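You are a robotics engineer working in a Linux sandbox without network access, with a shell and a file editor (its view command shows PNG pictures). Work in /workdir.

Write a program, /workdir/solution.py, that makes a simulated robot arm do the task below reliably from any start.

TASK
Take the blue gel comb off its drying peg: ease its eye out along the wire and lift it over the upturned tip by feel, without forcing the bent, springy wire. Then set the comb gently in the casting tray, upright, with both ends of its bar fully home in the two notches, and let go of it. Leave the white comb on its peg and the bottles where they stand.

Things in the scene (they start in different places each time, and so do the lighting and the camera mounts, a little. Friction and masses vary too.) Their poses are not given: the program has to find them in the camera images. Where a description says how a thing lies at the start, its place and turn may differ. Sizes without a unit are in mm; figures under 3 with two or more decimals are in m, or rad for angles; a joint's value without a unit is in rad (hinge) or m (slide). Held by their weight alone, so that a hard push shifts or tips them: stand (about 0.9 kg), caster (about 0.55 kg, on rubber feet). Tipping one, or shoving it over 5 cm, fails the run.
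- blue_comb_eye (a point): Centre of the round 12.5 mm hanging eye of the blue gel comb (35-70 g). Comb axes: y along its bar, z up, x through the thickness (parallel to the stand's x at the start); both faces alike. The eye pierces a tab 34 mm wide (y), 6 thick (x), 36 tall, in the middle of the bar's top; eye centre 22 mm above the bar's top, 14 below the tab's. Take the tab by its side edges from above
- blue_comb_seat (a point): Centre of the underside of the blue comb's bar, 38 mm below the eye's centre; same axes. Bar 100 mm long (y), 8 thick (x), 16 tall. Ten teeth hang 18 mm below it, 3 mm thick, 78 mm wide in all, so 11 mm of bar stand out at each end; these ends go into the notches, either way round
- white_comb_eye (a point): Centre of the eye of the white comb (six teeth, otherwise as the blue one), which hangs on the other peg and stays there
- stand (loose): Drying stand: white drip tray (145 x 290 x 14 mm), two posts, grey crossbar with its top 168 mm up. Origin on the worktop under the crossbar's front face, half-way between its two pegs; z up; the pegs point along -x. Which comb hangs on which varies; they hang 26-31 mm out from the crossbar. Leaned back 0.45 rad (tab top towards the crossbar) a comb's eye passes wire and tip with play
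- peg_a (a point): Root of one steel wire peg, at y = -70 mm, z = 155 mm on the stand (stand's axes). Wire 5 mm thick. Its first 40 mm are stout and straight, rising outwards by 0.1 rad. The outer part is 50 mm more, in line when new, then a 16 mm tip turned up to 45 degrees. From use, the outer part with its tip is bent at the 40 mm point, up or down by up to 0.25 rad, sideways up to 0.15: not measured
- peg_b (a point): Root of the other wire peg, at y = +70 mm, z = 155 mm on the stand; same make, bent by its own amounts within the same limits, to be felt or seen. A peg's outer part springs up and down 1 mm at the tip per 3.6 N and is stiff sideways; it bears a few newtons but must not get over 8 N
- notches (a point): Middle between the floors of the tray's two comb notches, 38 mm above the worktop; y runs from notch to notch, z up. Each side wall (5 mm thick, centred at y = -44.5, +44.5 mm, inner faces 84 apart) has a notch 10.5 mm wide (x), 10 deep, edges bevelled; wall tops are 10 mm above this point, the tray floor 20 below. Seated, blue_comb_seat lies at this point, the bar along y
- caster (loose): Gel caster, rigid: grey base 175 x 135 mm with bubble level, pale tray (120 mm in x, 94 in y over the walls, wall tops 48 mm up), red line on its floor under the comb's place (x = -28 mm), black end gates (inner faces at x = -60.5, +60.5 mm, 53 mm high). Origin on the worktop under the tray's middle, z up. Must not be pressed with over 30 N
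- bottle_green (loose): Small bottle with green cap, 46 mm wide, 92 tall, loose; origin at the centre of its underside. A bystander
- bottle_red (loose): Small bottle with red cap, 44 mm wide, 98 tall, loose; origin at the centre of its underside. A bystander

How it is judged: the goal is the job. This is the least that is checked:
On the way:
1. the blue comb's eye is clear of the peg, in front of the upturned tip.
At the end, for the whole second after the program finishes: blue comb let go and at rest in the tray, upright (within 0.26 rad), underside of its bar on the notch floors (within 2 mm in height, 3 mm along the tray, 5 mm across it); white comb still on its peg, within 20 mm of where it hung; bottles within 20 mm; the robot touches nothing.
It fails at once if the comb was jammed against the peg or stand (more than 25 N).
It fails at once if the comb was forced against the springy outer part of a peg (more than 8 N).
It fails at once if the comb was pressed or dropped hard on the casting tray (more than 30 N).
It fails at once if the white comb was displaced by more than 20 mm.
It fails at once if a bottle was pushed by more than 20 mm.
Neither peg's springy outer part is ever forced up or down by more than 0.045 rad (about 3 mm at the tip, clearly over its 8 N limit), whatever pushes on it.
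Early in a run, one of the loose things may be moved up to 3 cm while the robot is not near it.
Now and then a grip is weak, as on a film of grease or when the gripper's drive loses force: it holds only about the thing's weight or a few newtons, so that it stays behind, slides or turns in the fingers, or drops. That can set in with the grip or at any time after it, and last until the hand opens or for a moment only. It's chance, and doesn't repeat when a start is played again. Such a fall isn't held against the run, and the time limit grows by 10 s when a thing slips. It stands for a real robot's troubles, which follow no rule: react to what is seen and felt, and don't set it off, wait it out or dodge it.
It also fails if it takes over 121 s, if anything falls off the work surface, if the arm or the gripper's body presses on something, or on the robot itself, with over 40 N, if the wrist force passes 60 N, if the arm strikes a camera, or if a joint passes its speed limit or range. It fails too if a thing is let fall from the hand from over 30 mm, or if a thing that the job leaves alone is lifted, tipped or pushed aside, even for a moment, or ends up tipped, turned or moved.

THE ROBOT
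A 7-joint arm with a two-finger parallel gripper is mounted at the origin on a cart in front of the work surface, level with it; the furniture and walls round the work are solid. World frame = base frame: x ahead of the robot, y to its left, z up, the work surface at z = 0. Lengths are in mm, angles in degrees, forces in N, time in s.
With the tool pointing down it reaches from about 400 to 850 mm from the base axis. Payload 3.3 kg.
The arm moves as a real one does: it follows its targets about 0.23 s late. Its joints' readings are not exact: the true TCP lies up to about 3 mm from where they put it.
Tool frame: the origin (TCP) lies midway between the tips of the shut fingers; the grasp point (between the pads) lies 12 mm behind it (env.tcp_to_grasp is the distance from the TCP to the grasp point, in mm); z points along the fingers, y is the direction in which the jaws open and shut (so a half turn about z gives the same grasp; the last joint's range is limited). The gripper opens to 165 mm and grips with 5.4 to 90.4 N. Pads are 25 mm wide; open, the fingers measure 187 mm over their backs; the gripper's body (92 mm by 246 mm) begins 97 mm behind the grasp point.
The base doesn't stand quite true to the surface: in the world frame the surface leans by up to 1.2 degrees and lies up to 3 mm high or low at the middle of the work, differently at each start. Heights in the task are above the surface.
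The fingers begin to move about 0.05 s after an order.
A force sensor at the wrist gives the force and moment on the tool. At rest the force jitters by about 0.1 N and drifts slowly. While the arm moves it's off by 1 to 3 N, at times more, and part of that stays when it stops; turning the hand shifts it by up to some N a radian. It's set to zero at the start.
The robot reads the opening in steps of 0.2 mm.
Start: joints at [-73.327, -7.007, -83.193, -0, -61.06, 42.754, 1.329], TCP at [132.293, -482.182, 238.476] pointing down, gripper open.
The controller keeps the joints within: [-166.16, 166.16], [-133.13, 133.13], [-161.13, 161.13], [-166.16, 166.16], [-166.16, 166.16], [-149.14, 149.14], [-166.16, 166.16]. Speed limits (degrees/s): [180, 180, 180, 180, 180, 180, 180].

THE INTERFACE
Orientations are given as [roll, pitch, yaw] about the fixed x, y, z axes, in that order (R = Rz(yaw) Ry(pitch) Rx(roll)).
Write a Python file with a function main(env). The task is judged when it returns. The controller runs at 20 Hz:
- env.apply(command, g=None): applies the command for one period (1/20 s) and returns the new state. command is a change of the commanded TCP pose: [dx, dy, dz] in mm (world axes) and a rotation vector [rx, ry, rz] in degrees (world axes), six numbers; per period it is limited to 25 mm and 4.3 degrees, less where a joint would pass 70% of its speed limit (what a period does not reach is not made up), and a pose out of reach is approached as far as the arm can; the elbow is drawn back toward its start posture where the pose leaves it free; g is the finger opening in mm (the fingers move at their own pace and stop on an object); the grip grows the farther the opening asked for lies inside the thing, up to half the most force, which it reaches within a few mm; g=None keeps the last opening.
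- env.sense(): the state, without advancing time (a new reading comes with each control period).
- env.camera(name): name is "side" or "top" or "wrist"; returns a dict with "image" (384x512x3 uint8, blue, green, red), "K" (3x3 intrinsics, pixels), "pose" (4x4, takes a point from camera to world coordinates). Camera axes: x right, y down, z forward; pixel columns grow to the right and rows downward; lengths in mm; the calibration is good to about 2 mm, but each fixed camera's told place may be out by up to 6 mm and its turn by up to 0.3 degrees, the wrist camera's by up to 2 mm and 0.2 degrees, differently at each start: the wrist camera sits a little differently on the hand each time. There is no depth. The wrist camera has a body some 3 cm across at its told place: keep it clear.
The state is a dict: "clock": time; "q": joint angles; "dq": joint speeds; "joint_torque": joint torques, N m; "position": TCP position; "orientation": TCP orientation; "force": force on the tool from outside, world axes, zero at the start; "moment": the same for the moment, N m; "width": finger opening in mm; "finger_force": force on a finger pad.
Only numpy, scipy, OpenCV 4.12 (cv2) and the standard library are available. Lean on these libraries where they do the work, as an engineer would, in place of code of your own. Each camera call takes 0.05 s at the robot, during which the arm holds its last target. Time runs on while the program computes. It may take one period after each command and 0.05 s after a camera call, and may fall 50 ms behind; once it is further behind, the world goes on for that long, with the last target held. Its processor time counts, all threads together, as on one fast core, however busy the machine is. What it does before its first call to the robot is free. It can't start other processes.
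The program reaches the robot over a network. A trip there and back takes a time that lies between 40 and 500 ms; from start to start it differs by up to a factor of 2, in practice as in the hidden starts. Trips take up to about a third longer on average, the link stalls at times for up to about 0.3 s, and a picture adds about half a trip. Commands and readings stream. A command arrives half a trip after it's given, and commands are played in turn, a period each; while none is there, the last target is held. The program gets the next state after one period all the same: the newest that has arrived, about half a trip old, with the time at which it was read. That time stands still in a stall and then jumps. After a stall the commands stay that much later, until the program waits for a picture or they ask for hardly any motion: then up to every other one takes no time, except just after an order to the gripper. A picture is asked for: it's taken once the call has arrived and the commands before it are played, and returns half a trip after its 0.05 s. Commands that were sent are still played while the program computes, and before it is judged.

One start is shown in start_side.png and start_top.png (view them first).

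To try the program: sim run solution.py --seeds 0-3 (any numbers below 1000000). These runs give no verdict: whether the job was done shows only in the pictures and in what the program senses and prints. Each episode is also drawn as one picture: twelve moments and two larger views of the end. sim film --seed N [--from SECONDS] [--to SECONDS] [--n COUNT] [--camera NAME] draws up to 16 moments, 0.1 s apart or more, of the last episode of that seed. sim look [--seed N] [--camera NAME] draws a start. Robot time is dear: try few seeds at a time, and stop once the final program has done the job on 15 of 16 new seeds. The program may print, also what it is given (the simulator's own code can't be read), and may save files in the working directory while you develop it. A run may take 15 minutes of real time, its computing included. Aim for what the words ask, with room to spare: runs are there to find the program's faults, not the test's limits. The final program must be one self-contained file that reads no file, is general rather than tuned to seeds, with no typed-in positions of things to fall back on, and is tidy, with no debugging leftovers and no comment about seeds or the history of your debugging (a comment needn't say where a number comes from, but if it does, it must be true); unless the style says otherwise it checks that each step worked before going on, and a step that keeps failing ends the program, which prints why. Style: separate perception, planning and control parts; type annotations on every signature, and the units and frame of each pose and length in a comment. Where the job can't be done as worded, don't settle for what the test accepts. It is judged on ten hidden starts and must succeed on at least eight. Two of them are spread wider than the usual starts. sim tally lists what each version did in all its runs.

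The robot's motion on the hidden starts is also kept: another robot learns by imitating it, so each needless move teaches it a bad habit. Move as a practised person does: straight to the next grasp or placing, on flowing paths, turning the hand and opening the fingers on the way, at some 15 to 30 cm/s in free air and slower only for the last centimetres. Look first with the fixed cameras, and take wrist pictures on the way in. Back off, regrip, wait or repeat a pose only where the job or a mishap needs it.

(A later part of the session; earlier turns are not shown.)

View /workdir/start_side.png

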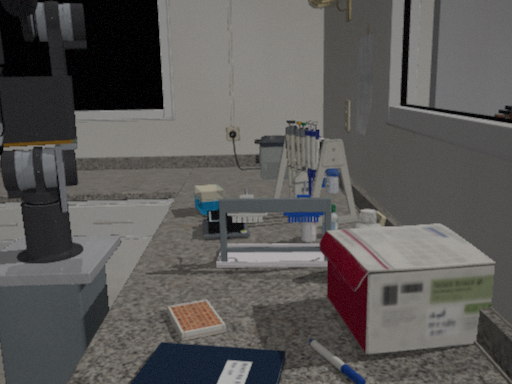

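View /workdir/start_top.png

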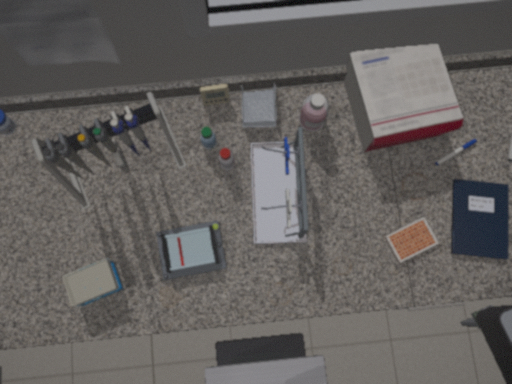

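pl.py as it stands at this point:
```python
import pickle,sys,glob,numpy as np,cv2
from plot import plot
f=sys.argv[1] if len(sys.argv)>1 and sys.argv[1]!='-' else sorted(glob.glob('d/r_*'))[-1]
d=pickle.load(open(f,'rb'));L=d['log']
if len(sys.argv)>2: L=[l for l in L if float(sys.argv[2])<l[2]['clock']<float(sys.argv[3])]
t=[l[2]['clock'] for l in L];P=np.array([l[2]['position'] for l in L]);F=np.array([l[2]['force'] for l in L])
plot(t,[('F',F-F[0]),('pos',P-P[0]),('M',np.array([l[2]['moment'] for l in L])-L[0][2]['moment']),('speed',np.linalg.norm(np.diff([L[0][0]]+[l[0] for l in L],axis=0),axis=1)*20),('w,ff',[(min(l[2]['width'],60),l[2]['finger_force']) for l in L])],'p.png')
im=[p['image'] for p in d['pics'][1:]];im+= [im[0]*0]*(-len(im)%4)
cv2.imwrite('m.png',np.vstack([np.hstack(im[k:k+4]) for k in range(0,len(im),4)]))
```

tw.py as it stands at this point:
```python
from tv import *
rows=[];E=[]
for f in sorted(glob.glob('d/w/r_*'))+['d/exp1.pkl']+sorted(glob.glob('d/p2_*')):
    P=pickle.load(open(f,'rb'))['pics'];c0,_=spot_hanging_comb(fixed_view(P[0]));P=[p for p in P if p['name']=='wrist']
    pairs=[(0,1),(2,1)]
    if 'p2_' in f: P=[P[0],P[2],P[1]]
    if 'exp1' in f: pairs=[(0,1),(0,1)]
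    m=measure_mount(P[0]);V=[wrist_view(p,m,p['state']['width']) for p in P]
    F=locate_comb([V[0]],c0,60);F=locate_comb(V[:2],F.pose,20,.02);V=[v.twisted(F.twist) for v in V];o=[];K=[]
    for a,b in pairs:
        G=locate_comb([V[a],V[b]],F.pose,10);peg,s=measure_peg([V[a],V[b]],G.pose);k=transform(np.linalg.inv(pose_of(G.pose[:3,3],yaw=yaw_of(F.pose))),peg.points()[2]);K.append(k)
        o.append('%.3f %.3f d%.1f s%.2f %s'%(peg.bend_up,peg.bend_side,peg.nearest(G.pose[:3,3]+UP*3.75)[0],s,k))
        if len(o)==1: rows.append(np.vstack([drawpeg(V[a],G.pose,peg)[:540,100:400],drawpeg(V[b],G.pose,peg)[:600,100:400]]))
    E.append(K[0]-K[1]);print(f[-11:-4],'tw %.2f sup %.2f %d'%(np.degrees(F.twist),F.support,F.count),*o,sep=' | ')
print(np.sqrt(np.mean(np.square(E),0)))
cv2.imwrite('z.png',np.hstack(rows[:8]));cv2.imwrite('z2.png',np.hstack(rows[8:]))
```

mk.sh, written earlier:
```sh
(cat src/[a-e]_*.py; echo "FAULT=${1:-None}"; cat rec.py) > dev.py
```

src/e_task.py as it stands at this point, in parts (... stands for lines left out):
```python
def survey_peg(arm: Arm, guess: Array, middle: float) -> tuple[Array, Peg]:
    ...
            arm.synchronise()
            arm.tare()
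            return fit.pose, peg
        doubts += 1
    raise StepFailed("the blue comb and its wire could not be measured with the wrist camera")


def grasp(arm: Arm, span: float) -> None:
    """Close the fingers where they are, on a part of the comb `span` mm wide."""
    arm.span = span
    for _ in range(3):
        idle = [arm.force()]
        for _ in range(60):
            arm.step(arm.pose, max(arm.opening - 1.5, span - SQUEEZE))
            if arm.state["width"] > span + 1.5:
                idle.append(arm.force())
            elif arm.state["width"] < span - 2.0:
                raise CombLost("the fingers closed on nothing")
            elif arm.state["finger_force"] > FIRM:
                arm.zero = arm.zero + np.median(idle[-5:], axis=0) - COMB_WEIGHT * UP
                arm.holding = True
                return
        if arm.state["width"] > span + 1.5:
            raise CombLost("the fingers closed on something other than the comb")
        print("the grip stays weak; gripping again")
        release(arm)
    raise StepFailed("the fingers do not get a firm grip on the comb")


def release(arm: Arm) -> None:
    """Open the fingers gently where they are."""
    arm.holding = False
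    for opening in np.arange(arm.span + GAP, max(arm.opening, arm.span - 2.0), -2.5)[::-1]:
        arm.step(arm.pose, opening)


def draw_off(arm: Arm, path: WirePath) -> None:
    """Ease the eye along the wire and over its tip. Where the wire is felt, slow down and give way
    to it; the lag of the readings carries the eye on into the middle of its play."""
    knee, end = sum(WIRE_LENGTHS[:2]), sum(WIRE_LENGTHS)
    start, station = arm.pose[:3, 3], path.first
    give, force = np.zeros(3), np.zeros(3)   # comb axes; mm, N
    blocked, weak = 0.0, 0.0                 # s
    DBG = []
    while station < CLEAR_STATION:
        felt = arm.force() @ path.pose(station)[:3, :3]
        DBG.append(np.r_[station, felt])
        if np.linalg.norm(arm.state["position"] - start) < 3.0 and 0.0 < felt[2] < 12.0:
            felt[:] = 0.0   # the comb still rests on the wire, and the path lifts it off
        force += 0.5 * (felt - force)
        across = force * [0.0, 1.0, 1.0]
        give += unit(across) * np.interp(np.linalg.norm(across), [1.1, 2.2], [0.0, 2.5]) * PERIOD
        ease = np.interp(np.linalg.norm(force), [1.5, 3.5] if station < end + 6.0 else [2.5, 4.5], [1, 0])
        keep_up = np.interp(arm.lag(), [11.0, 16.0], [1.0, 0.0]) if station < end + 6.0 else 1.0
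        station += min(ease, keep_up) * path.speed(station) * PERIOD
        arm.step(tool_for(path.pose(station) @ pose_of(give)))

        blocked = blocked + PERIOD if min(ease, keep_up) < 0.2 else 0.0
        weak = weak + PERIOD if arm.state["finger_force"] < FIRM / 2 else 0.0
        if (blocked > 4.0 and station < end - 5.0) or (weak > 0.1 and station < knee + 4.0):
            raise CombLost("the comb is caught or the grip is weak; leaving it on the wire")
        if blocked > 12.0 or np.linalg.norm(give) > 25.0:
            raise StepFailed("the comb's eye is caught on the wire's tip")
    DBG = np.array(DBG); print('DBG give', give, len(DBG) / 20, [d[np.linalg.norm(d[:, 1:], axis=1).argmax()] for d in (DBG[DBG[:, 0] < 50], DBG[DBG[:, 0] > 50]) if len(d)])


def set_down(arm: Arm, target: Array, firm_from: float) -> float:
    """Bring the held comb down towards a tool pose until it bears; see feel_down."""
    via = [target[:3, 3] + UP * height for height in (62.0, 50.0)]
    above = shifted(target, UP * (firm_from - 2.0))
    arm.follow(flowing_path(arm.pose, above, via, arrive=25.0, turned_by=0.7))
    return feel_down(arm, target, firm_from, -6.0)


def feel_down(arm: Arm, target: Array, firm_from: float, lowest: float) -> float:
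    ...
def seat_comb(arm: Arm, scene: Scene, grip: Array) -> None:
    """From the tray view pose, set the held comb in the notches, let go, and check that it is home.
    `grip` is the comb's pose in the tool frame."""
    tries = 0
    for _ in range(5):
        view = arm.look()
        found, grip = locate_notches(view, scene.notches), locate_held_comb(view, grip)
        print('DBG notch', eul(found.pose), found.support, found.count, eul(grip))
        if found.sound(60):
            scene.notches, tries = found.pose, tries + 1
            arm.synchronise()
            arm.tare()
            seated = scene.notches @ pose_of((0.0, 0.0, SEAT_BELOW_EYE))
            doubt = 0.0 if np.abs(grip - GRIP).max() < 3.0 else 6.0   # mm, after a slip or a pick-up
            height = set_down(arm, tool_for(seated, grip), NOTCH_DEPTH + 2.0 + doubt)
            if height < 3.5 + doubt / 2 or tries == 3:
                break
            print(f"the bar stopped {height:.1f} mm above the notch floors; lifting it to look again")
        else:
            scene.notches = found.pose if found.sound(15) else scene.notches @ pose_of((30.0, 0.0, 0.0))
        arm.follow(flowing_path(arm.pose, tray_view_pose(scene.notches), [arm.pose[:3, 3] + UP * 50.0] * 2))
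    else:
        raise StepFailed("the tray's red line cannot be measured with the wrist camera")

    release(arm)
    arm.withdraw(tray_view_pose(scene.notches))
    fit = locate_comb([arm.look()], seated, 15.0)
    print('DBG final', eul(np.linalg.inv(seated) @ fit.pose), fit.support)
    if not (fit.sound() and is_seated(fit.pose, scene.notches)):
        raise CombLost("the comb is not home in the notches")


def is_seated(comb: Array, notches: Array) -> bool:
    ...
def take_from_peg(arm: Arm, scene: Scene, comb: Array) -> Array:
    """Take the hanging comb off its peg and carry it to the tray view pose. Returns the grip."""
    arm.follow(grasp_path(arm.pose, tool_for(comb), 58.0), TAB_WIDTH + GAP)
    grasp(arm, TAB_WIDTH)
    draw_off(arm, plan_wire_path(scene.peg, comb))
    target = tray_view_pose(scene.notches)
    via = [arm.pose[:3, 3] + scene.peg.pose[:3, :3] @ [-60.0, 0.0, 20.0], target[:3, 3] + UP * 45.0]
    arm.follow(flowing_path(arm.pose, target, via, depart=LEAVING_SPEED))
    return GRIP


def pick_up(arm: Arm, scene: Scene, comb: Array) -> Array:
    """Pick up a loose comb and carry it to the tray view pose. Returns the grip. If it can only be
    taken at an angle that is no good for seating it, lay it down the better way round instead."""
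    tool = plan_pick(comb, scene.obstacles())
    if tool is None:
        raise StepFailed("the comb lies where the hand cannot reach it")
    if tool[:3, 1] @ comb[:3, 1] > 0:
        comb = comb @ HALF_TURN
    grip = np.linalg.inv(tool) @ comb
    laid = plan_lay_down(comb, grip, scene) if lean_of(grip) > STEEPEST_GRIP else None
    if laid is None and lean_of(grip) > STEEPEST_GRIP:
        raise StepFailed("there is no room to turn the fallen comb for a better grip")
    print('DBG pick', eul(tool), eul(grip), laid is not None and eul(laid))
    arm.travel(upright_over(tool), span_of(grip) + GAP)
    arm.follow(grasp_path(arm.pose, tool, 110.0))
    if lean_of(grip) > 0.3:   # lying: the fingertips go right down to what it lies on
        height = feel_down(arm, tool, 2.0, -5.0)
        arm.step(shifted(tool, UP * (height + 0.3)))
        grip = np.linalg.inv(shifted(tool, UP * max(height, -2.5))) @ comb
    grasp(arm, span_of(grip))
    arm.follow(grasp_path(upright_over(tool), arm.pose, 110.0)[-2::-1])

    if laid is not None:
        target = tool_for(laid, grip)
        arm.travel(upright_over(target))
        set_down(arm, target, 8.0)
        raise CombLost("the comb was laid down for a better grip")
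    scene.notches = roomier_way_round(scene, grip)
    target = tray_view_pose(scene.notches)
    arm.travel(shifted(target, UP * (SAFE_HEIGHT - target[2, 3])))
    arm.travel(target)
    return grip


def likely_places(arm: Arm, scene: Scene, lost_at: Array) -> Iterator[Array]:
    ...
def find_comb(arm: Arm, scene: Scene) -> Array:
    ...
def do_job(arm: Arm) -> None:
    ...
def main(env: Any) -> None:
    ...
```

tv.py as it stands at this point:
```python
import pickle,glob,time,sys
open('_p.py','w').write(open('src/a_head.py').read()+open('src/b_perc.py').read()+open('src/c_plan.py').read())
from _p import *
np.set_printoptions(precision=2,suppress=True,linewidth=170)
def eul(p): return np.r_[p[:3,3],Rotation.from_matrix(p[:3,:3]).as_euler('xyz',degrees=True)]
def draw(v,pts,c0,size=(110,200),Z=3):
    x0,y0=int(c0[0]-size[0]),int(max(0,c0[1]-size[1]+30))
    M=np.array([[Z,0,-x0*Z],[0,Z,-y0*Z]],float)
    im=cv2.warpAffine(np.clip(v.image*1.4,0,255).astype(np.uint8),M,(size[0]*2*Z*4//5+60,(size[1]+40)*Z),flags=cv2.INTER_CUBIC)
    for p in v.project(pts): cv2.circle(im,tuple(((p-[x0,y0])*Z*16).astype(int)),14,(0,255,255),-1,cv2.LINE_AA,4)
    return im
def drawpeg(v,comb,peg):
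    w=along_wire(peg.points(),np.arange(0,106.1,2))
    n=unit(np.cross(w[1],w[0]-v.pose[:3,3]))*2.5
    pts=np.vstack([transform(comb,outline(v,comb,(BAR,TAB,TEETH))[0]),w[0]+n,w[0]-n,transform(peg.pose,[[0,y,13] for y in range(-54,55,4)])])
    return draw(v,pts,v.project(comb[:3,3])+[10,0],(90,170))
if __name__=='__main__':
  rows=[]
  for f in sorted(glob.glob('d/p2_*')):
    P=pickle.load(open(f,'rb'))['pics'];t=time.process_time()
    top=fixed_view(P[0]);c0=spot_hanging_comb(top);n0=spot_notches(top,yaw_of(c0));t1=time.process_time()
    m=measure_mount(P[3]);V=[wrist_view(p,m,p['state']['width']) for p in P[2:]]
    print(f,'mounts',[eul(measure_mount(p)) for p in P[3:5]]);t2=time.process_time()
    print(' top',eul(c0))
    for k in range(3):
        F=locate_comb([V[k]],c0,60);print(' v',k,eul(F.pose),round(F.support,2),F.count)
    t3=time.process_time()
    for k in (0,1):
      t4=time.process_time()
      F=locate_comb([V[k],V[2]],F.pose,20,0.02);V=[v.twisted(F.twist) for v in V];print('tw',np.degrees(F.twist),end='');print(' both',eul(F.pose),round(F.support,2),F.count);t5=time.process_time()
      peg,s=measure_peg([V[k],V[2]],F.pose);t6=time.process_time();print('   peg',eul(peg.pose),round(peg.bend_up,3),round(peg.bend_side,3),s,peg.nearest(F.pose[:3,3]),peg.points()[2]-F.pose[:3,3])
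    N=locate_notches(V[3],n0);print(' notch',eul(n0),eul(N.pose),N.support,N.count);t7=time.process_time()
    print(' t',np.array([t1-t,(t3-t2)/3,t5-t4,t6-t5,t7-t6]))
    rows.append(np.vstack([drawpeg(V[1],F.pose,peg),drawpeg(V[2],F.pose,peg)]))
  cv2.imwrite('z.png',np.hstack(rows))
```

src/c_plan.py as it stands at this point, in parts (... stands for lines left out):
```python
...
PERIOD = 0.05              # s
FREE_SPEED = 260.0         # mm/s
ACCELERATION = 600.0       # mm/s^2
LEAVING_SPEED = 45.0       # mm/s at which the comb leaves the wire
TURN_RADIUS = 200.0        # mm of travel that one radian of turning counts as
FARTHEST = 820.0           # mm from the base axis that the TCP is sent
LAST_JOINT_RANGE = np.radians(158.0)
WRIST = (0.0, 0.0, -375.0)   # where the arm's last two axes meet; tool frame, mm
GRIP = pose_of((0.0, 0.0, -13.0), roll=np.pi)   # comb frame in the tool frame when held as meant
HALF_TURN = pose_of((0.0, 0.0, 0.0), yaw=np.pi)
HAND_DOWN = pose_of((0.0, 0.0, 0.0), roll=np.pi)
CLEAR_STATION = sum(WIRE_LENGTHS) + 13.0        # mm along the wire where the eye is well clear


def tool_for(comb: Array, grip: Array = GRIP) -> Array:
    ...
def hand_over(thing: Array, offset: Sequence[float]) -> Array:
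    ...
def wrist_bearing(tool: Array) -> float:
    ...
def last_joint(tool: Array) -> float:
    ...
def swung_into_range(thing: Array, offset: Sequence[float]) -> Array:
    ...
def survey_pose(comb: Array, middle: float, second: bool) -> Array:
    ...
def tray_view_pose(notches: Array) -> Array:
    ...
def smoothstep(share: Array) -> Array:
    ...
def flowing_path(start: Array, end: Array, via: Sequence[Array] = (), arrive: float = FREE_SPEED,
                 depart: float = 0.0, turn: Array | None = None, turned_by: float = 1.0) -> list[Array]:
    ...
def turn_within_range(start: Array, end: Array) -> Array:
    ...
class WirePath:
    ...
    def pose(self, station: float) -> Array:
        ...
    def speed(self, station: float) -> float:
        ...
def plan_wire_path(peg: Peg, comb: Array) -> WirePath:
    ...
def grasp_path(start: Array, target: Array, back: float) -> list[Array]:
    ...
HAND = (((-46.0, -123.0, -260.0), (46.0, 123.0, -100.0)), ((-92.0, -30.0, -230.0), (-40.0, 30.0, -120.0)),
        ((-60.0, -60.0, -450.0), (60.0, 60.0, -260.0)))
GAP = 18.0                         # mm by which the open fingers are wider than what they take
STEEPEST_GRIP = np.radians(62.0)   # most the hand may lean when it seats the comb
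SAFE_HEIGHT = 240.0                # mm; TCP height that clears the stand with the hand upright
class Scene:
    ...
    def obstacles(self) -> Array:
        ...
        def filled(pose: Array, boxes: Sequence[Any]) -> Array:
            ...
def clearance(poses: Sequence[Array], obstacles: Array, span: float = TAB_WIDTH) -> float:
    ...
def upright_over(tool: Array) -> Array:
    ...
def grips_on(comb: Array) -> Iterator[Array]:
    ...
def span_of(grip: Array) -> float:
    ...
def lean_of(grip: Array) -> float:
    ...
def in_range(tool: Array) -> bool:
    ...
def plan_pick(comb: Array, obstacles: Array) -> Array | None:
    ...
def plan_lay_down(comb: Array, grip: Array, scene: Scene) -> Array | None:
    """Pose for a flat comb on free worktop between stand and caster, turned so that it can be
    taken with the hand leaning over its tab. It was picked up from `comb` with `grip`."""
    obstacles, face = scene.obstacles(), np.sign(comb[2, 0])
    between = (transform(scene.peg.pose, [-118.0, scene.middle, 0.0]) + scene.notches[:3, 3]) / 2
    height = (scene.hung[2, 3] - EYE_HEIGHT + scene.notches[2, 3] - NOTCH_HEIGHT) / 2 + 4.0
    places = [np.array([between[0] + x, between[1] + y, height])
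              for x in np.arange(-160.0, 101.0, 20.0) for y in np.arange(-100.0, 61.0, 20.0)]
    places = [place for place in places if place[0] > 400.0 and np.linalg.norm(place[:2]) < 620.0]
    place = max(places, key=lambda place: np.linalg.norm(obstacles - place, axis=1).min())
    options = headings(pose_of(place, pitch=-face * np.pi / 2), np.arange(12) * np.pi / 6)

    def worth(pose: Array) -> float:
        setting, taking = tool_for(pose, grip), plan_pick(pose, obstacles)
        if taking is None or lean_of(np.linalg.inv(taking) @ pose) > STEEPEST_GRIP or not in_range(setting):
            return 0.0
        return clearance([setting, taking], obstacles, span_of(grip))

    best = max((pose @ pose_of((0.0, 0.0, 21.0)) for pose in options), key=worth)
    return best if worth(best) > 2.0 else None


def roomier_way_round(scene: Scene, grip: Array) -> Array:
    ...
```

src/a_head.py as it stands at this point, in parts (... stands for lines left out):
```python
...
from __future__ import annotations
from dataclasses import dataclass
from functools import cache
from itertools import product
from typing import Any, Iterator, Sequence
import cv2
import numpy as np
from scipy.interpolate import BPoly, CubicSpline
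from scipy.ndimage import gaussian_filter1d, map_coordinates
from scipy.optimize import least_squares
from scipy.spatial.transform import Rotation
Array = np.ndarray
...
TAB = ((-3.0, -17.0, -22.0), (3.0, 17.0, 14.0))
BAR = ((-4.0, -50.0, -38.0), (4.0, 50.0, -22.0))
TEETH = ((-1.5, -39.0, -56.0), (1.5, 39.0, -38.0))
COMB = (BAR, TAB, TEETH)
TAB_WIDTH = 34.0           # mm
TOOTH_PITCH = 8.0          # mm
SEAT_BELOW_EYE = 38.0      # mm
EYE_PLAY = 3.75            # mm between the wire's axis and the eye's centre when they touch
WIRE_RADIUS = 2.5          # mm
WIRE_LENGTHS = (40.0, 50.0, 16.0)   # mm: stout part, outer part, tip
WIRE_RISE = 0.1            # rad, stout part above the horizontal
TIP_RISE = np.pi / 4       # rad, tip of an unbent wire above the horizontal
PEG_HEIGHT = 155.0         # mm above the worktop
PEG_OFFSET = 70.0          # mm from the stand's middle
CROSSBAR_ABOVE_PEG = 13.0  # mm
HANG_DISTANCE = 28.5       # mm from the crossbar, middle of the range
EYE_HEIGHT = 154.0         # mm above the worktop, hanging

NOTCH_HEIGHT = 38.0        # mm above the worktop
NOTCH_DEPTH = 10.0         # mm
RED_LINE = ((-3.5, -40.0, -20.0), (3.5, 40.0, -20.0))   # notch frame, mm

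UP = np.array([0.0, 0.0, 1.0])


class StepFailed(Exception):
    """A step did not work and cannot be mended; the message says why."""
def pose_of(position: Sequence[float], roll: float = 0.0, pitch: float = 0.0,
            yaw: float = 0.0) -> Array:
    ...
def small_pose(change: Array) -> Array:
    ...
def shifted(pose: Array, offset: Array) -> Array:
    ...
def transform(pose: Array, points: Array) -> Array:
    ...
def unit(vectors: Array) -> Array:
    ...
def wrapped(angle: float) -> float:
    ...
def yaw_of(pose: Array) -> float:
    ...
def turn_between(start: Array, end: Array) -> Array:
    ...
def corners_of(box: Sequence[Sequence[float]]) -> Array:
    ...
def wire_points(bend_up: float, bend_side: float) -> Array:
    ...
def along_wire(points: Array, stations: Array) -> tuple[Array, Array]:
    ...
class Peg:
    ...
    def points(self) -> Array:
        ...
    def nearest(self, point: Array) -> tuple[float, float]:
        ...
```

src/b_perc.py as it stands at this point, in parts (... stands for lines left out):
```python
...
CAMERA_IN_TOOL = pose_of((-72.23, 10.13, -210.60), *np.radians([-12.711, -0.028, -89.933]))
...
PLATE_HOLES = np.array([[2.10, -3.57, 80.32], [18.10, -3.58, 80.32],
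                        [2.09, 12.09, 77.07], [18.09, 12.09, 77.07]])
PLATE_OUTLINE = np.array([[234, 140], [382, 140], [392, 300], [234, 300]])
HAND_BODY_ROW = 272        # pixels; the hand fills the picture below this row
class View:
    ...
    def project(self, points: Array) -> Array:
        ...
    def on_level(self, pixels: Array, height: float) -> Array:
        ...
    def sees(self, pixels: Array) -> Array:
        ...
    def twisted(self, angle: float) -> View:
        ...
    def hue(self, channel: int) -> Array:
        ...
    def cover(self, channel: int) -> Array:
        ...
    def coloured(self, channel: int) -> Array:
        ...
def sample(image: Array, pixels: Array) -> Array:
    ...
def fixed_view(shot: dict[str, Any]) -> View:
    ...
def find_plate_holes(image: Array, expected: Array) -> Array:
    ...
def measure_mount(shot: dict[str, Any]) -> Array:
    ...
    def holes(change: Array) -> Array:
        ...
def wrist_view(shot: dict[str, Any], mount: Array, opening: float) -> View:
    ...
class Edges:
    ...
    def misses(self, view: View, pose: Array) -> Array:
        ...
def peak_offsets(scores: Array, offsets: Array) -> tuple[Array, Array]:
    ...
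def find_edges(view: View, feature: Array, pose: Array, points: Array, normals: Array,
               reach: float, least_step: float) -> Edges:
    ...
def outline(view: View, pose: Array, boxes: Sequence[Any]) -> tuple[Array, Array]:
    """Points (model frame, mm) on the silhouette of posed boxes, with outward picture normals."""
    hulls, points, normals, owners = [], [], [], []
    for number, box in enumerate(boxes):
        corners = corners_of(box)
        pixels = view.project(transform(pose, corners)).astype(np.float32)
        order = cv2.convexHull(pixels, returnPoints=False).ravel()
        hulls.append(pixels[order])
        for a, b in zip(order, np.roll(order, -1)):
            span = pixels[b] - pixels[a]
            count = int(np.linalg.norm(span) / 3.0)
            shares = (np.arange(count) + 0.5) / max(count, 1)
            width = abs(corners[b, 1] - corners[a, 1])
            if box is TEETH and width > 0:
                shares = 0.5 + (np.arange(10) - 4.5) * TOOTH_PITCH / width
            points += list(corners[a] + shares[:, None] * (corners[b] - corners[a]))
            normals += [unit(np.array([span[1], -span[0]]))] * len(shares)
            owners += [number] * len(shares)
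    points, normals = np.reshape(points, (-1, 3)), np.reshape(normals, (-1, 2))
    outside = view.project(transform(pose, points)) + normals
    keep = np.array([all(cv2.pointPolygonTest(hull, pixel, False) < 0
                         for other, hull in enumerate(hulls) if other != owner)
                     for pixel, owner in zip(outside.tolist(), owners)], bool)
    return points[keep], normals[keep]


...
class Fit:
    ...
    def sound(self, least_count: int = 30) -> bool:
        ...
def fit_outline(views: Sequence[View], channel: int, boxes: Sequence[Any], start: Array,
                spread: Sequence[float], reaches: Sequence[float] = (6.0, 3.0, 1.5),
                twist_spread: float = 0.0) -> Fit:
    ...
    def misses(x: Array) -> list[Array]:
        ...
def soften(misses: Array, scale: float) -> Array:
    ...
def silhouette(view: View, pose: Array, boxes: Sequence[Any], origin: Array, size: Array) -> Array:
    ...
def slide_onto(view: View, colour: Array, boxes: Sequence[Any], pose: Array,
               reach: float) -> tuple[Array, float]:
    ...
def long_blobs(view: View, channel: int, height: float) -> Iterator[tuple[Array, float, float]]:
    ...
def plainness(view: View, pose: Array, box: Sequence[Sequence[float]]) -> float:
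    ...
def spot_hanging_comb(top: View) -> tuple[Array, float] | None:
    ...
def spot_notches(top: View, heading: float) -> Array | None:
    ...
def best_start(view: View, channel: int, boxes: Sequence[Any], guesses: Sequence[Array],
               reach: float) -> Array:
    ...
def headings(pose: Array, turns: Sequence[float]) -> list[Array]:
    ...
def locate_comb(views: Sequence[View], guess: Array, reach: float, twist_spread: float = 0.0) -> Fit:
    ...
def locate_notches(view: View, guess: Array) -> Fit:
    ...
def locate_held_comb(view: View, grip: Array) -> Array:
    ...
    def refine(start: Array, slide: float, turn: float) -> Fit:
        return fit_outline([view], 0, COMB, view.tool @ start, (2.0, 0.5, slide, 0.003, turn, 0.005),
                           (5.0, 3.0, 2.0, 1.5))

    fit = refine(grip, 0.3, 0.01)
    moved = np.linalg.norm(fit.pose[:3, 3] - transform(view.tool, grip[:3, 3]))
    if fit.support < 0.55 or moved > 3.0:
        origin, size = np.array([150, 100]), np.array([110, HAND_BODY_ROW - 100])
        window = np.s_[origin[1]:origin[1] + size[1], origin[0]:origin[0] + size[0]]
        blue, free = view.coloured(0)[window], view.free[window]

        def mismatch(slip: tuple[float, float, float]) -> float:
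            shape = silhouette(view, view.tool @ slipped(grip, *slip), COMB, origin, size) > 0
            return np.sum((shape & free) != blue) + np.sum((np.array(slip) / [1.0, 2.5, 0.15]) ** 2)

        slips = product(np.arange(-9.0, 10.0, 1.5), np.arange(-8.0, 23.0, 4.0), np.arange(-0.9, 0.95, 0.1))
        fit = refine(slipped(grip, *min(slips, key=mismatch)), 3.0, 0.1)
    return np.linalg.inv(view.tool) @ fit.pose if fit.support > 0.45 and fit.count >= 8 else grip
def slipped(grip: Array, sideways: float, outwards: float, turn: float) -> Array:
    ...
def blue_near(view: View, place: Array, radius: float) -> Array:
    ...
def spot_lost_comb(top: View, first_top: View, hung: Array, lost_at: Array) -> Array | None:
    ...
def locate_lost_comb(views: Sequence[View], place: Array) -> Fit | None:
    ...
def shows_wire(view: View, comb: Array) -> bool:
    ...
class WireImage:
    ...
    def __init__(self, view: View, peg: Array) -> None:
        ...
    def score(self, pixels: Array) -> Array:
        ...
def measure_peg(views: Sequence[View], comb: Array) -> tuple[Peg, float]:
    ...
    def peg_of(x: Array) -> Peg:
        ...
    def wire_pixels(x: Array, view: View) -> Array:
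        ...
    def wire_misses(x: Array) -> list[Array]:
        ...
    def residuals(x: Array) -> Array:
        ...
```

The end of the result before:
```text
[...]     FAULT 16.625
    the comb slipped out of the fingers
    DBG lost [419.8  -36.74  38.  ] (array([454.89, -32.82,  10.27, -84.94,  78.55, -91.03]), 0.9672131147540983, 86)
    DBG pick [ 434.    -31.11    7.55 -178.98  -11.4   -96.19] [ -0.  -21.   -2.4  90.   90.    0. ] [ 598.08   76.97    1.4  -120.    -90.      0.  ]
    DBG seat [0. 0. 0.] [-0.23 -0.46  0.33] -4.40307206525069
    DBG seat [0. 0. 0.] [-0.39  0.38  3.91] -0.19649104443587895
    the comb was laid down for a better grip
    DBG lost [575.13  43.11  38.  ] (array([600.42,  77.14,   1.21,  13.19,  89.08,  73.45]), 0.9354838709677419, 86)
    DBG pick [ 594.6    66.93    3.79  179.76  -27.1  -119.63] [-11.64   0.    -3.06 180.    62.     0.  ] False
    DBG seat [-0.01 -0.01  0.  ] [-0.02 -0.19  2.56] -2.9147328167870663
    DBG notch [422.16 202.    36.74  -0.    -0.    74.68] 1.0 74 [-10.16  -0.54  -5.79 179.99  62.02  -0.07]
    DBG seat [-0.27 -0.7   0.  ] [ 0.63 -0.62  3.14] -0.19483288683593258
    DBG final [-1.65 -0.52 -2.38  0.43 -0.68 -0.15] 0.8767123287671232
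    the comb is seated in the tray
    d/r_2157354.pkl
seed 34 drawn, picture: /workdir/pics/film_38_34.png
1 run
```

```bash
cd /workdir; python3 pl.py - 9 77
```

View /workdir/p.png

View /workdir/pics/film_38_34.png

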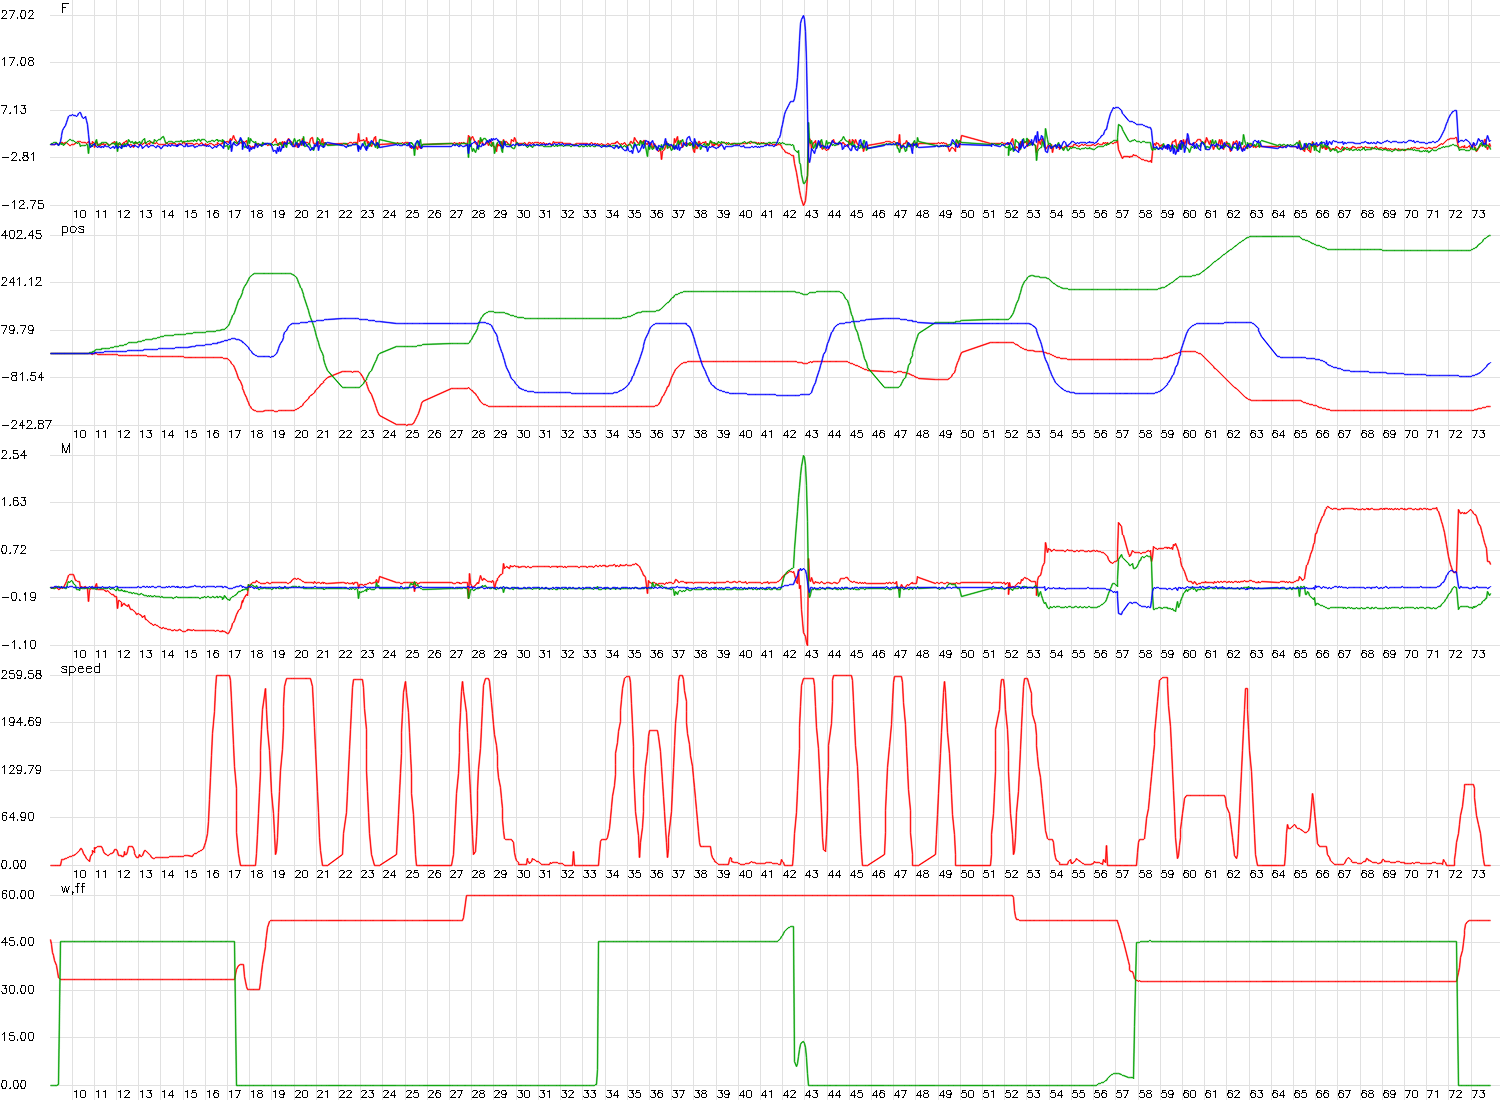

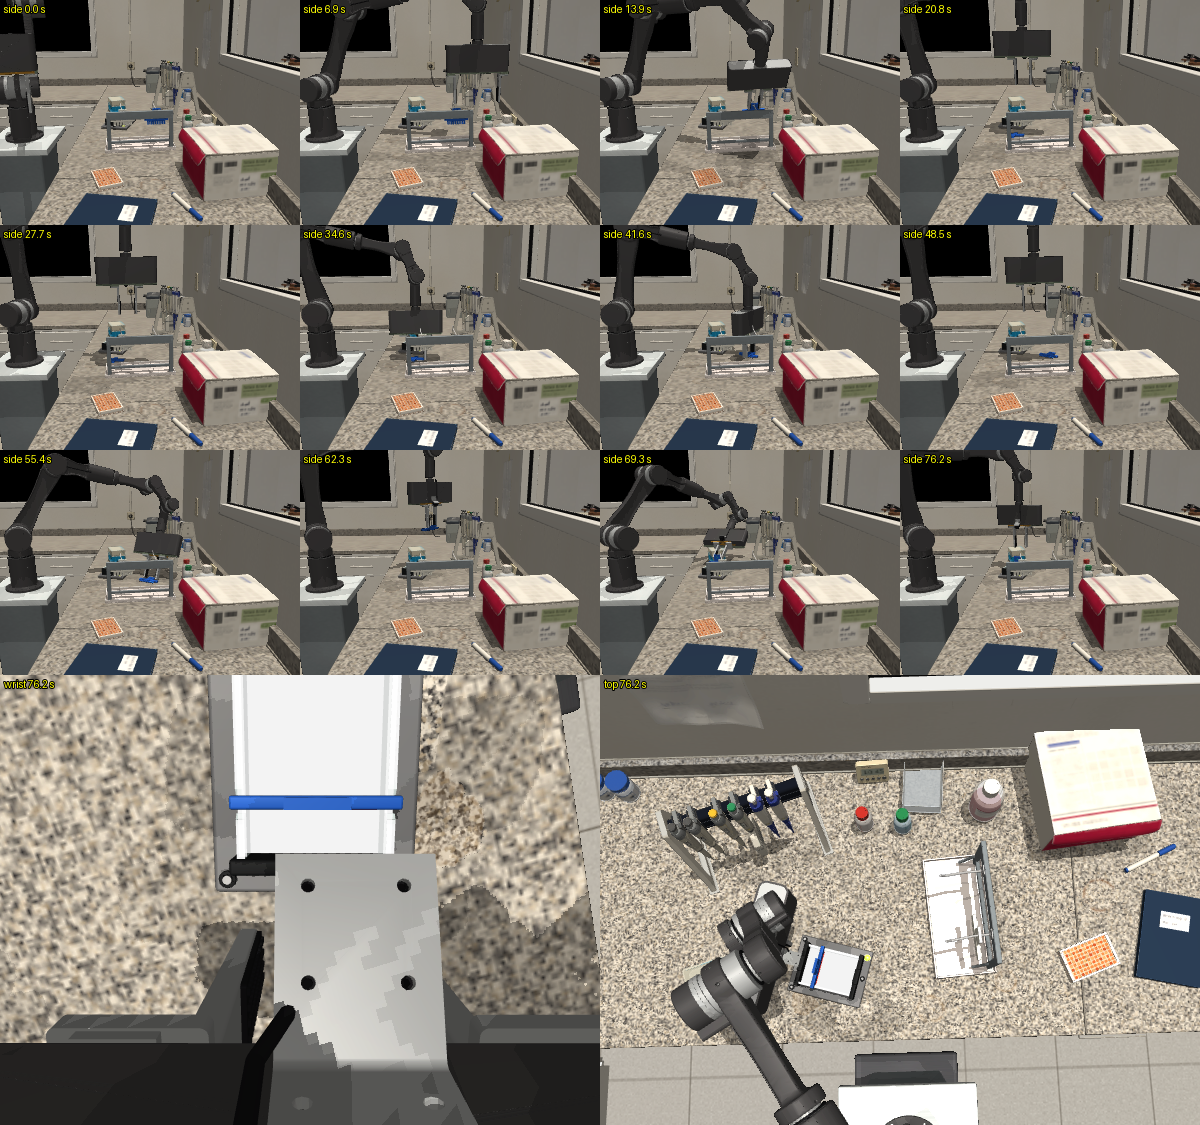

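```bash
cd /workdir; python3 - <<'E'
s=open('src/e_task.py').read()
a=s.index('def grasp(');b=s.index('def release(')
s=s[:a]+'''def grasp(arm: Arm, span: float, rise: float = 0.0) -> float:
    """Close the fingers on a part of the comb `span` mm wide. The hand is sent up by `rise` mm
    meanwhile, so that it does not bear down on the comb. Returns the TCP's height (world, mm) at
    the moment of gripping."""
    arm.span, start = span, arm.pose
    for _ in range(3):
        idle, height = [arm.force()], None
        for count in range(60):
            arm.step(shifted(start, UP * rise * min(count / 12, 1.0)), max(arm.opening - 1.5, span - SQUEEZE))
            if arm.state["width"] > span + 1.5:
                idle.append(arm.force())
            elif arm.state["width"] < span - 2.0:
                raise CombLost("the fingers closed on nothing")
            elif arm.state["finger_force"] > FIRM:
                arm.zero = arm.zero + np.median(idle[-5:], axis=0) - COMB_WEIGHT * UP
                arm.holding = True
                return float(arm.state["position"][2])
        if arm.state["width"] > span + 1.5:
            raise CombLost("the fingers closed on something other than the comb")
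        print("the grip stays weak; gripping again")
        release(arm)
    raise StepFailed("the fingers do not get a firm grip on the comb")


'''.replace("idle, height = [arm.force()], None","idle = [arm.force()]")+s[b:]
s=s.replace('''    arm.follow(grasp_path(arm.pose, tool_for(comb), 58.0), TAB_WIDTH + GAP)
    grasp(arm, TAB_WIDTH)
    draw_off(arm, plan_wire_path(scene.peg, comb))
''','''    tool = tool_for(comb)
    arm.follow(grasp_path(arm.pose, tool, 58.0), TAB_WIDTH + GAP)
    risen = grasp(arm, TAB_WIDTH, rise=2.0) - tool[2, 3]
    print('DBG risen', risen)
    grip = shifted(GRIP, np.array([0.0, 0.0, risen]))
    draw_off(arm, plan_wire_path(scene.peg, arm.pose @ grip), grip)
''').replace("    return GRIP\n","    return grip\n")
s=s.replace("def draw_off(arm: Arm, path: WirePath) -> None:","def draw_off(arm: Arm, path: WirePath, grip: Array) -> None:").replace("arm.step(tool_for(path.pose(station) @ pose_of(give)))","arm.step(tool_for(path.pose(station) @ pose_of(give), grip))")
s=s.replace('''of its play."""
    knee''','''of its play. `grip` is the
    comb's pose in the tool frame."""
    knee''')
s=s.replace('''        set_down(arm, target, 8.0)
''','''        height = set_down(arm, target, 8.0)
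        arm.follow(flowing_path(arm.pose, shifted(target, UP * (height + 4.0))))   # room to open
''')
s=s.replace("arm.step(shifted(tool, UP * (height + 0.3)))","arm.step(shifted(tool, UP * (height + 0.5)))")
open('src/e_task.py','w').write(s)
s=open('src/c_plan.py').read()
s=s.replace("        return clearance([setting, taking], obstacles, span_of(grip))","        room = min(clearance([setting, taking], obstacles, span_of(grip)), 25.0)\n        return room * np.cos(lean_of(np.linalg.inv(taking) @ pose))").replace("return best if worth(best) > 2.0","return best if worth(best) > 1.5")
s=s.replace("GRIP = pose_of((0.0, 0.0, -13.0)","GRIP = pose_of((0.0, 0.0, -14.0)")
open('src/c_plan.py','w').write(s)
E
sh mk.sh; sim run dev.py --seeds 34 | grep -v picture;  sh mk.sh '(45,34.6,8)'; sim run dev.py --seeds 37 | grep -v picture;  sh mk.sh '(150,34.0,8)'; sim run dev.py --seeds 38 | grep -v picture
```

```text
seed 34: ran (28.07 s, 0.48 s of it while the program computed)
  peaks (forces smoothed over 0.04 s; joint_speed as a share of its limit): {'wrist_N': 10.58, 'joint_speed': 0.39}
  printed:
    DBG rough [-5.29  8.11 -8.23 -1.05  0.5  -0.61] 0.9791666666666666 94
    DBG fit [ 613.89 -151.36  148.92    0.58    3.42  -85.35] 0.7608695652173914 61 -0.6316258519339906
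    wire bent +0.15 rad up, -0.12 rad sideways; 87% of it confirmed
    DBG risen 1.6042770823085561
    DBG give [0. 0. 0.] 6.55 [array([29.02, -0.02,  0.44,  1.85]), array([66.03,  1.05, -0.36,  0.69])]
    DBG notch [ 423.53  202.84   37.79    0.      0.   -105.51] 1.0 76 [  -0.43   -0.35  -12.34 -179.96    0.45   -0.03]
    DBG seat [0. 0. 0.] [ 0.33 -0.19  3.7 ] -1.8223817061632772
    DBG final [-0.47  0.32 -2.51  0.09 -0.34 -0.07] 1.0
    the comb is seated in the tray
    d/r_2158118.pkl
1 run
seed 37: ran (64.31 s, 1.87 s of it while the program computed)
  peaks (forces smoothed over 0.04 s; joint_speed as a share of its limit): {'wrist_N': 2.48, 'joint_speed': 0.29}
  printed:
    DBG rough [ 2.07 -3.66 -3.76 -0.27  0.01 -0.36] 0.9841269841269841 62
    DBG fit [ 590.47 -136.02  153.44    0.59    2.43  -83.42] 0.8864864864864865 59 -0.8322494517915098
    wire bent -0.03 rad up, +0.14 rad sideways; 87% of it confirmed
    DBG risen 1.5245529452036521
    FAULT 11.6917
    the comb is caught or the grip is weak; leaving it on the wire
    DBG lost [590.71 -90.25 148.48] (array([ 590.88, -108.  ,  155.13,   -0.03,   -1.38,  100.97]), 0.9521531100478469, 93)
    DBG risen 1.5536492916932332
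    DBG give [0. 0. 0.] 4.5 [array([59.33, -0.41,  0.06,  2.96])]
    DBG notch [466.81 208.05  46.54   0.    -0.   -89.83] 0.9594594594594594 71 [ -0.54   0.3   -6.75 179.99   4.27   0.01]
    DBG seat [0. 0. 0.] [-0.22 -0.38  0.22] -5.339659717831836
    DBG final [ 10.19   0.59 -15.71  -0.38  15.42  -0.01] 0.6444444444444445
    the comb is not home in the notches
    DBG lost [473.73 202.98  38.  ] (array([467.47, 195.11,  67.98,   0.34, -22.39,  90.34]), 0.8297872340425532, 55)
    DBG pick [467.36 200.45  55.04 179.66  22.39 -89.66] [  0.   0. -14. 180.   0.   0.] False
    DBG notch [462.07 207.89  50.98   0.    -0.   -89.79] 0.9736842105263158 74 [  1.31   0.18 -13.99 180.     0.53  -0.05]
    DBG seat [0. 0. 0.] [-0.28  0.31  0.03] -5.324211951791398
    DBG final [ -0.1    0.22 -18.55  -0.36  -0.77  -0.08] 1.0
    the comb is seated in the tray
    d/r_2158973.pkl
1 run
seed 38: ran (46.16 s, 0.73 s of it while the program computed)
  peaks (forces smoothed over 0.04 s; joint_speed as a share of its limit): {'wrist_N': 9.26, 'joint_speed': 0.39}
  printed:
    DBG rough [ 4.71 -0.06 -3.14  0.29 -0.75 -0.93] 0.9696969696969697 96
    DBG fit [ 387.21 -243.42  154.51    1.12    2.17  -85.72] 0.9045226130653267 89 -1.0140356153287107
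    wire bent +0.20 rad up, -0.11 rad sideways; 92% of it confirmed
    DBG risen 1.225583942121574
    DBG give [0. 0. 0.] 6.85 [array([30.53,  0.59,  0.09,  0.92]), array([65.57,  1.54, -0.82,  0.41])]
    FAULT 16.8667
    DBG notch [442.64 126.6   36.75  -0.    -0.   -89.08] 1.0 74 [   6.47   -0.67   -5.24 -179.96   22.36    0.  ]
    DBG seat [-0.51 -0.06  0.  ] [-1.52 -0.13  9.82] 9.438456235696236
    the bar stopped 9.4 mm above the notch floors; lifting it to look again
    DBG notch [442.58 126.46  37.12  -0.    -0.   -89.15] 1.0 77 [   6.47   -1.33   -5.2  -179.92   22.37   -0.  ]
    DBG seat [-0.39 -0.17  0.  ] [-1.31 -0.65  9.42] 9.103724018381115
    the bar stopped 9.1 mm above the notch floors; lifting it to look again
    DBG notch [443.08 126.6   41.49  -0.    -0.   -89.09] 0.961038961038961 74 [   6.5    -1.38   -5.2  -179.91   22.38   -0.  ]
    DBG seat [-0.77 -0.16  0.  ] [-1.85 -0.31  9.54] 4.6911089384344535
    DBG final [-0.65 -2.31 -8.62  0.33 -0.99  0.3 ] 1.0
    the comb is seated in the tray
    d/r_2159582.pkl
1 run
```

```bash
cd /workdir; cat > rl.py <<'E'
from tv import *
rows=[]
for f in sys.argv[1:]:
    P=pickle.load(open(f,'rb'))['pics'];top=fixed_view(P[0]);c0,_=spot_hanging_comb(top);n0=spot_notches(top,yaw_of(c0));P=[p for p in P if p['name']=='wrist']
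    m=measure_mount(P[0])
    for p in P:
        v=wrist_view(p,m,p['state']['width'])
        if p['state']['width']<35 and v.tool[2,3]<150:
            N=locate_notches(v,n0 if v.tool[0,1]*n0[0,1]+v.tool[1,1]*n0[1,1]<0 else n0@HALF_TURN);H=locate_held_comb(v,GRIP);q=v.tool@H;print(f[-11:-4],eul(N.pose),round(N.support,2),N.count,eul(H),round(c0[2,3]))
            rows.append(np.vstack([draw(v,transform(N.pose,outline(v,N.pose,(RED_LINE,))[0]),v.project(N.pose[:3,3]-UP*20)+[0,0],(75,50),3)[:130,:420],draw(v,transform(q,outline(v,q,COMB)[0]),(250,250),(75,90),3)[:300,:420]]))
rows+=[rows[0]*0]*(-len(rows)%5)
cv2.imwrite('z.png',np.vstack([np.hstack(rows[k:k+5]) for k in range(0,len(rows),5)]))
E
python3 rl.py d/r_2158973.pkl d/r_2159582.pkl
```

View /workdir/z.png

```text
2158973 [467.59 208.39  46.5    0.    -0.   -90.66] 0.96 71 [   0.21   -0.54  -13.98 -179.94   -0.11   -0.02] 154
2158973 [466.09 207.76  42.92  -0.    -0.   -90.6 ] 0.96 70 [  1.31   0.18 -13.99 180.     0.53  -0.05] 154
2159582 [443.49 126.14  36.74  -0.    -0.   -90.09] 1.0 74 [   7.02   -0.44   -3.6  -179.97   22.51    0.  ] 154
2159582 [443.9  126.51  39.65  -0.    -0.   -90.15] 0.96 74 [   7.38   -0.67   -2.35 -179.96   22.74    0.  ] 154
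2159582 [444.94 126.73  48.21  -0.    -0.   -90.12] 0.96 74 [   7.47   -0.69   -2.22 -179.96   22.7     0.  ] 154
```

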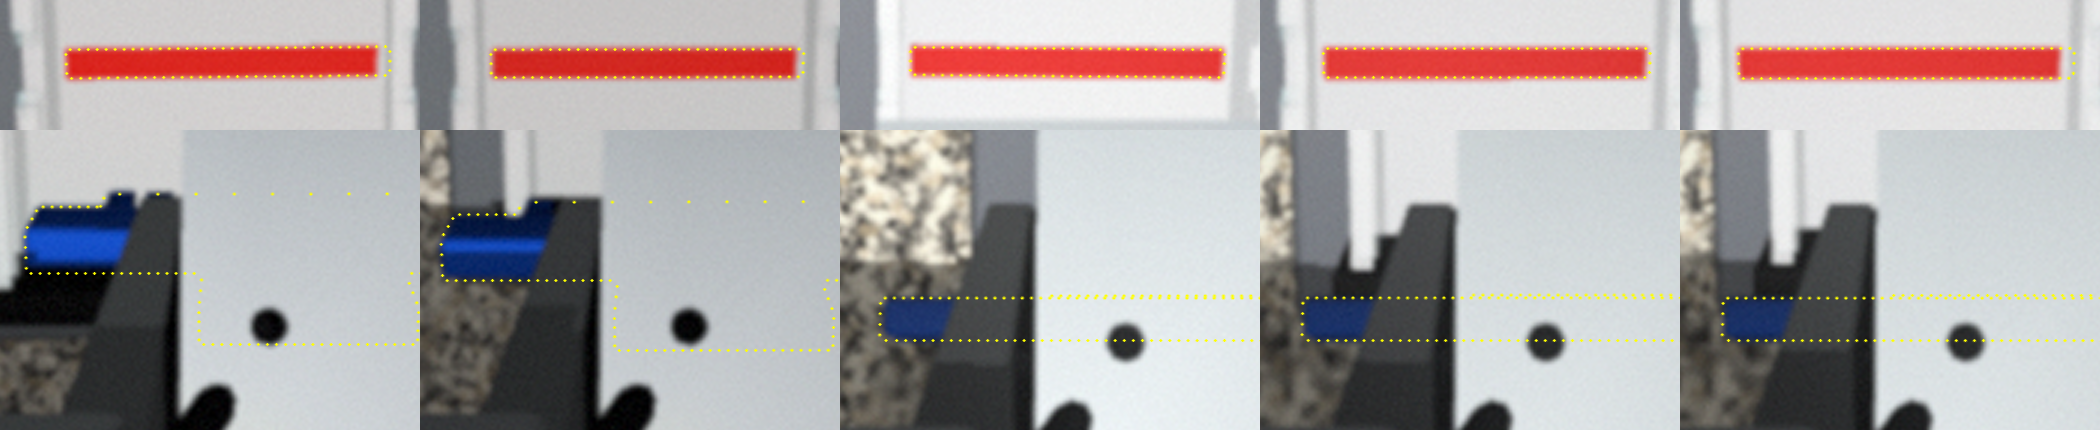

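```bash
cd /workdir; python3 - <<'E'
s=open('src/a_head.py').read()
s=s.replace("((-3.5, -40.0, -20.0), (3.5, 40.0, -20.0))","((-4.0, -40.0, -20.0), (4.0, 40.0, -20.0))");open('src/a_head.py','w').write(s)
s=open('src/b_perc.py').read()
s=s.replace('''        fit = refine(slipped(grip, *min(slips, key=mismatch)), 3.0, 0.1)
''','''        slip = min(slips, key=mismatch)
        if mismatch(slip) < mismatch((0.0, 0.0, 0.0)) - 0.4 * blue.sum():
            fit = refine(slipped(grip, *slip), 3.0, 0.1)
''')
s=s.replace('''            count = int(np.linalg.norm(span) / 3.0)
''','''            length = np.linalg.norm(span)
            count = int(min(length / 1.5, 4.0 + length / 3.5))   # closer together on short edges
''')
open('src/b_perc.py','w').write(s)
s=open('src/e_task.py').read()
s=s.replace("firm_from, -6.0)","firm_from, -14.0)")
s=s.replace('''            doubt = 0.0 if np.abs(grip - GRIP).max() < 3.0 else 6.0   # mm, after a slip or a pick-up
            height = set_down(arm, tool_for(seated, grip), NOTCH_DEPTH + 2.0 + doubt)
            if height < 3.5 + doubt / 2 or tries == 3:''','''            # After a slip the bar's height in the hand is uncertain; the last picture then decides.
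            as_meant = np.linalg.norm((grip - GRIP)[:3, 3]) < 4.0 and lean_of(grip) < 0.1
            height = set_down(arm, tool_for(seated, grip), NOTCH_DEPTH + (2.0 if as_meant else 10.0))
            if height < 3.5 or not as_meant or tries == 2:''')
open('src/e_task.py','w').write(s)
E
python3 rl.py d/r_* d/old/r_*; python3 tw.py | cut -c1-75
```

```text
2149946 [426.97 139.21  34.77  -0.    -0.   -76.12] 1.0 82 [  -1.19   -0.13  -13.98 -179.99   -0.03    0.02] 154
2149960 [473.57 248.82  36.33   0.     0.   -85.53] 1.0 80 [   0.35    0.5   -14.02 -179.99    0.53   -0.01] 154
2150673 [450.04 139.09  36.86   0.    -0.   -94.7 ] 1.0 82 [  0.   0. -14. 180.   0.   0.] 154
2152109 [450.03 139.08  36.81   0.    -0.   -94.7 ] 1.0 82 [  0.   0. -14. 180.   0.   0.] 154
2153658 [556.01 275.61  38.46   0.     0.   -84.12] 1.0 82 [  0.24   0.8  -14.03 179.98   0.52   0.  ] 154
2155378 [ 424.32  202.46   35.8    -0.     -0.   -106.04] 0.93 76 [  0.   0. -14. 180.   0.   0.] 154
2156031 [444.41 130.27  39.62   0.     0.   -75.34] 1.0 51 [   0.3     0.02  -13.99 -179.98    0.31   -0.03] 154
2156031 [444.61 130.73  38.62   0.     0.   -75.2 ] 1.0 81 [  -1.62   -0.16  -13.97 -179.95    0.2     0.  ] 154
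2157354 [421.51 202.55  34.57   0.     0.    74.04] 1.0 78 [ -5.71   0.13  -6.84 179.99  49.4    0.02] 154
2158118 [ 424.35  202.85   35.55   -0.     -0.   -106.12] 1.0 82 [  -0.22   -0.57  -13.95 -179.92    0.43    0.01] 154
2158973 [465.2  207.64  32.19  -0.     0.   -90.68] 1.0 78 [   0.19   -0.55  -13.98 -179.93   -0.06   -0.02] 154
2158973 [465.54 207.55  32.29   0.     0.   -90.68] 1.0 76 [   1.36    0.18  -13.99 -179.99    0.52   -0.04] 154
2159582 [443.79 125.93  33.69   0.     0.   -90.1 ] 1.0 78 [   7.53   -0.79   -1.7  -179.94   22.91    0.02] 154
2159582 [443.72 126.31  34.28   0.     0.   -90.11] 1.0 82 [   7.56   -0.81   -1.54 -179.95   22.94    0.  ] 154
2159582 [443.75 126.37  33.92   0.     0.   -90.17] 1.0 82 [   7.55   -0.78   -1.59 -179.95   22.94    0.01] 154
2145990 [477.8  204.3   40.62   0.    -0.   -86.11] 1.0 78 [  -0.49    0.06  -13.98 -179.97    0.37   -0.02] 154
2146795 [ 476.82  115.03   30.49    0.     -0.   -103.73] 1.0 76 [   1.73   -0.29  -13.99 -179.93    0.46   -0.06] 154
2146818 [450.1  139.43  35.85   0.    -0.   -94.69] 1.0 77 [  -0.02    0.05  -14.   -179.97    0.19    0.  ] 154
2146909 [473.47 249.34  35.32   0.    -0.   -85.51] 1.0 76 [  0.2    0.62 -14.03 179.99   0.38  -0.01] 154
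2147098 [ 424.44  202.9    34.62   -0.     -0.   -106.  ] 1.0 78 [  -0.29   -0.77  -13.94 -179.92    0.33   -0.  ] 154
2147126 [555.81 275.66  39.19   0.     0.   -84.1 ] 1.0 78 [  0.59   0.14 -13.98 179.97   0.1   -0.06] 154
2141774 | tw -0.40 sup 0.81 76 | 0.129 0.128 d29.2 s0.95 [-58.91   6.46  16
2141904 | tw -0.66 sup 0.85 92 | 0.080 0.062 d31.6 s0.87 [-57.38   3.29  13
2141912 | tw -0.89 sup 0.81 92 | -0.043 0.137 d30.0 s0.74 [-59.29   6.74   
2142072 | tw -0.81 sup 0.87 80 | -0.229 -0.136 d32.0 s0.82 [-57.17  -6.34  
2142079 | tw -0.76 sup 0.82 62 | 0.238 0.129 d26.0 s0.72 [-60.58   6.53  21
2142085 | tw -0.75 sup 0.90 80 | 0.071 0.079 d27.8 s0.97 [-61.16   3.63  13
2142088 | tw -0.73 sup 0.90 62 | -0.012 -0.103 d31.4 s0.92 [-58.08  -5.43  
2142176 | tw -0.64 sup 0.85 92 | -0.151 -0.084 d30.0 s0.95 [-59.73  -3.75  
2142177 | tw -0.72 sup 0.89 73 | 0.071 0.129 d27.2 s0.82 [-61.55   6.58  13
d/exp1 | tw -0.60 sup 0.93 89 | 0.076 0.056 d31.6 s0.82 [-57.48   2.73  13.
2132045 | tw -0.68 sup 0.89 101 | 0.207 -0.069 d27.6 s0.79 [-59.87  -3.57  
2132297 | tw -0.79 sup 0.90 68 | -0.085 -0.096 d28.8 s0.97 [-60.79  -5.13  
2132464 | tw -0.66 sup 0.91 97 | 0.085 0.058 d31.6 s0.62 [-57.42   2.76  13
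2132657 | tw -0.86 sup 0.91 93 | -0.030 0.054 d29.4 s1.00 [-60.4    2.44   
2132823 | tw -0.47 sup 0.87 91 | -0.178 0.125 d26.8 s0.87 [-62.54   5.92   
[0.28 0.2  0.52]
```

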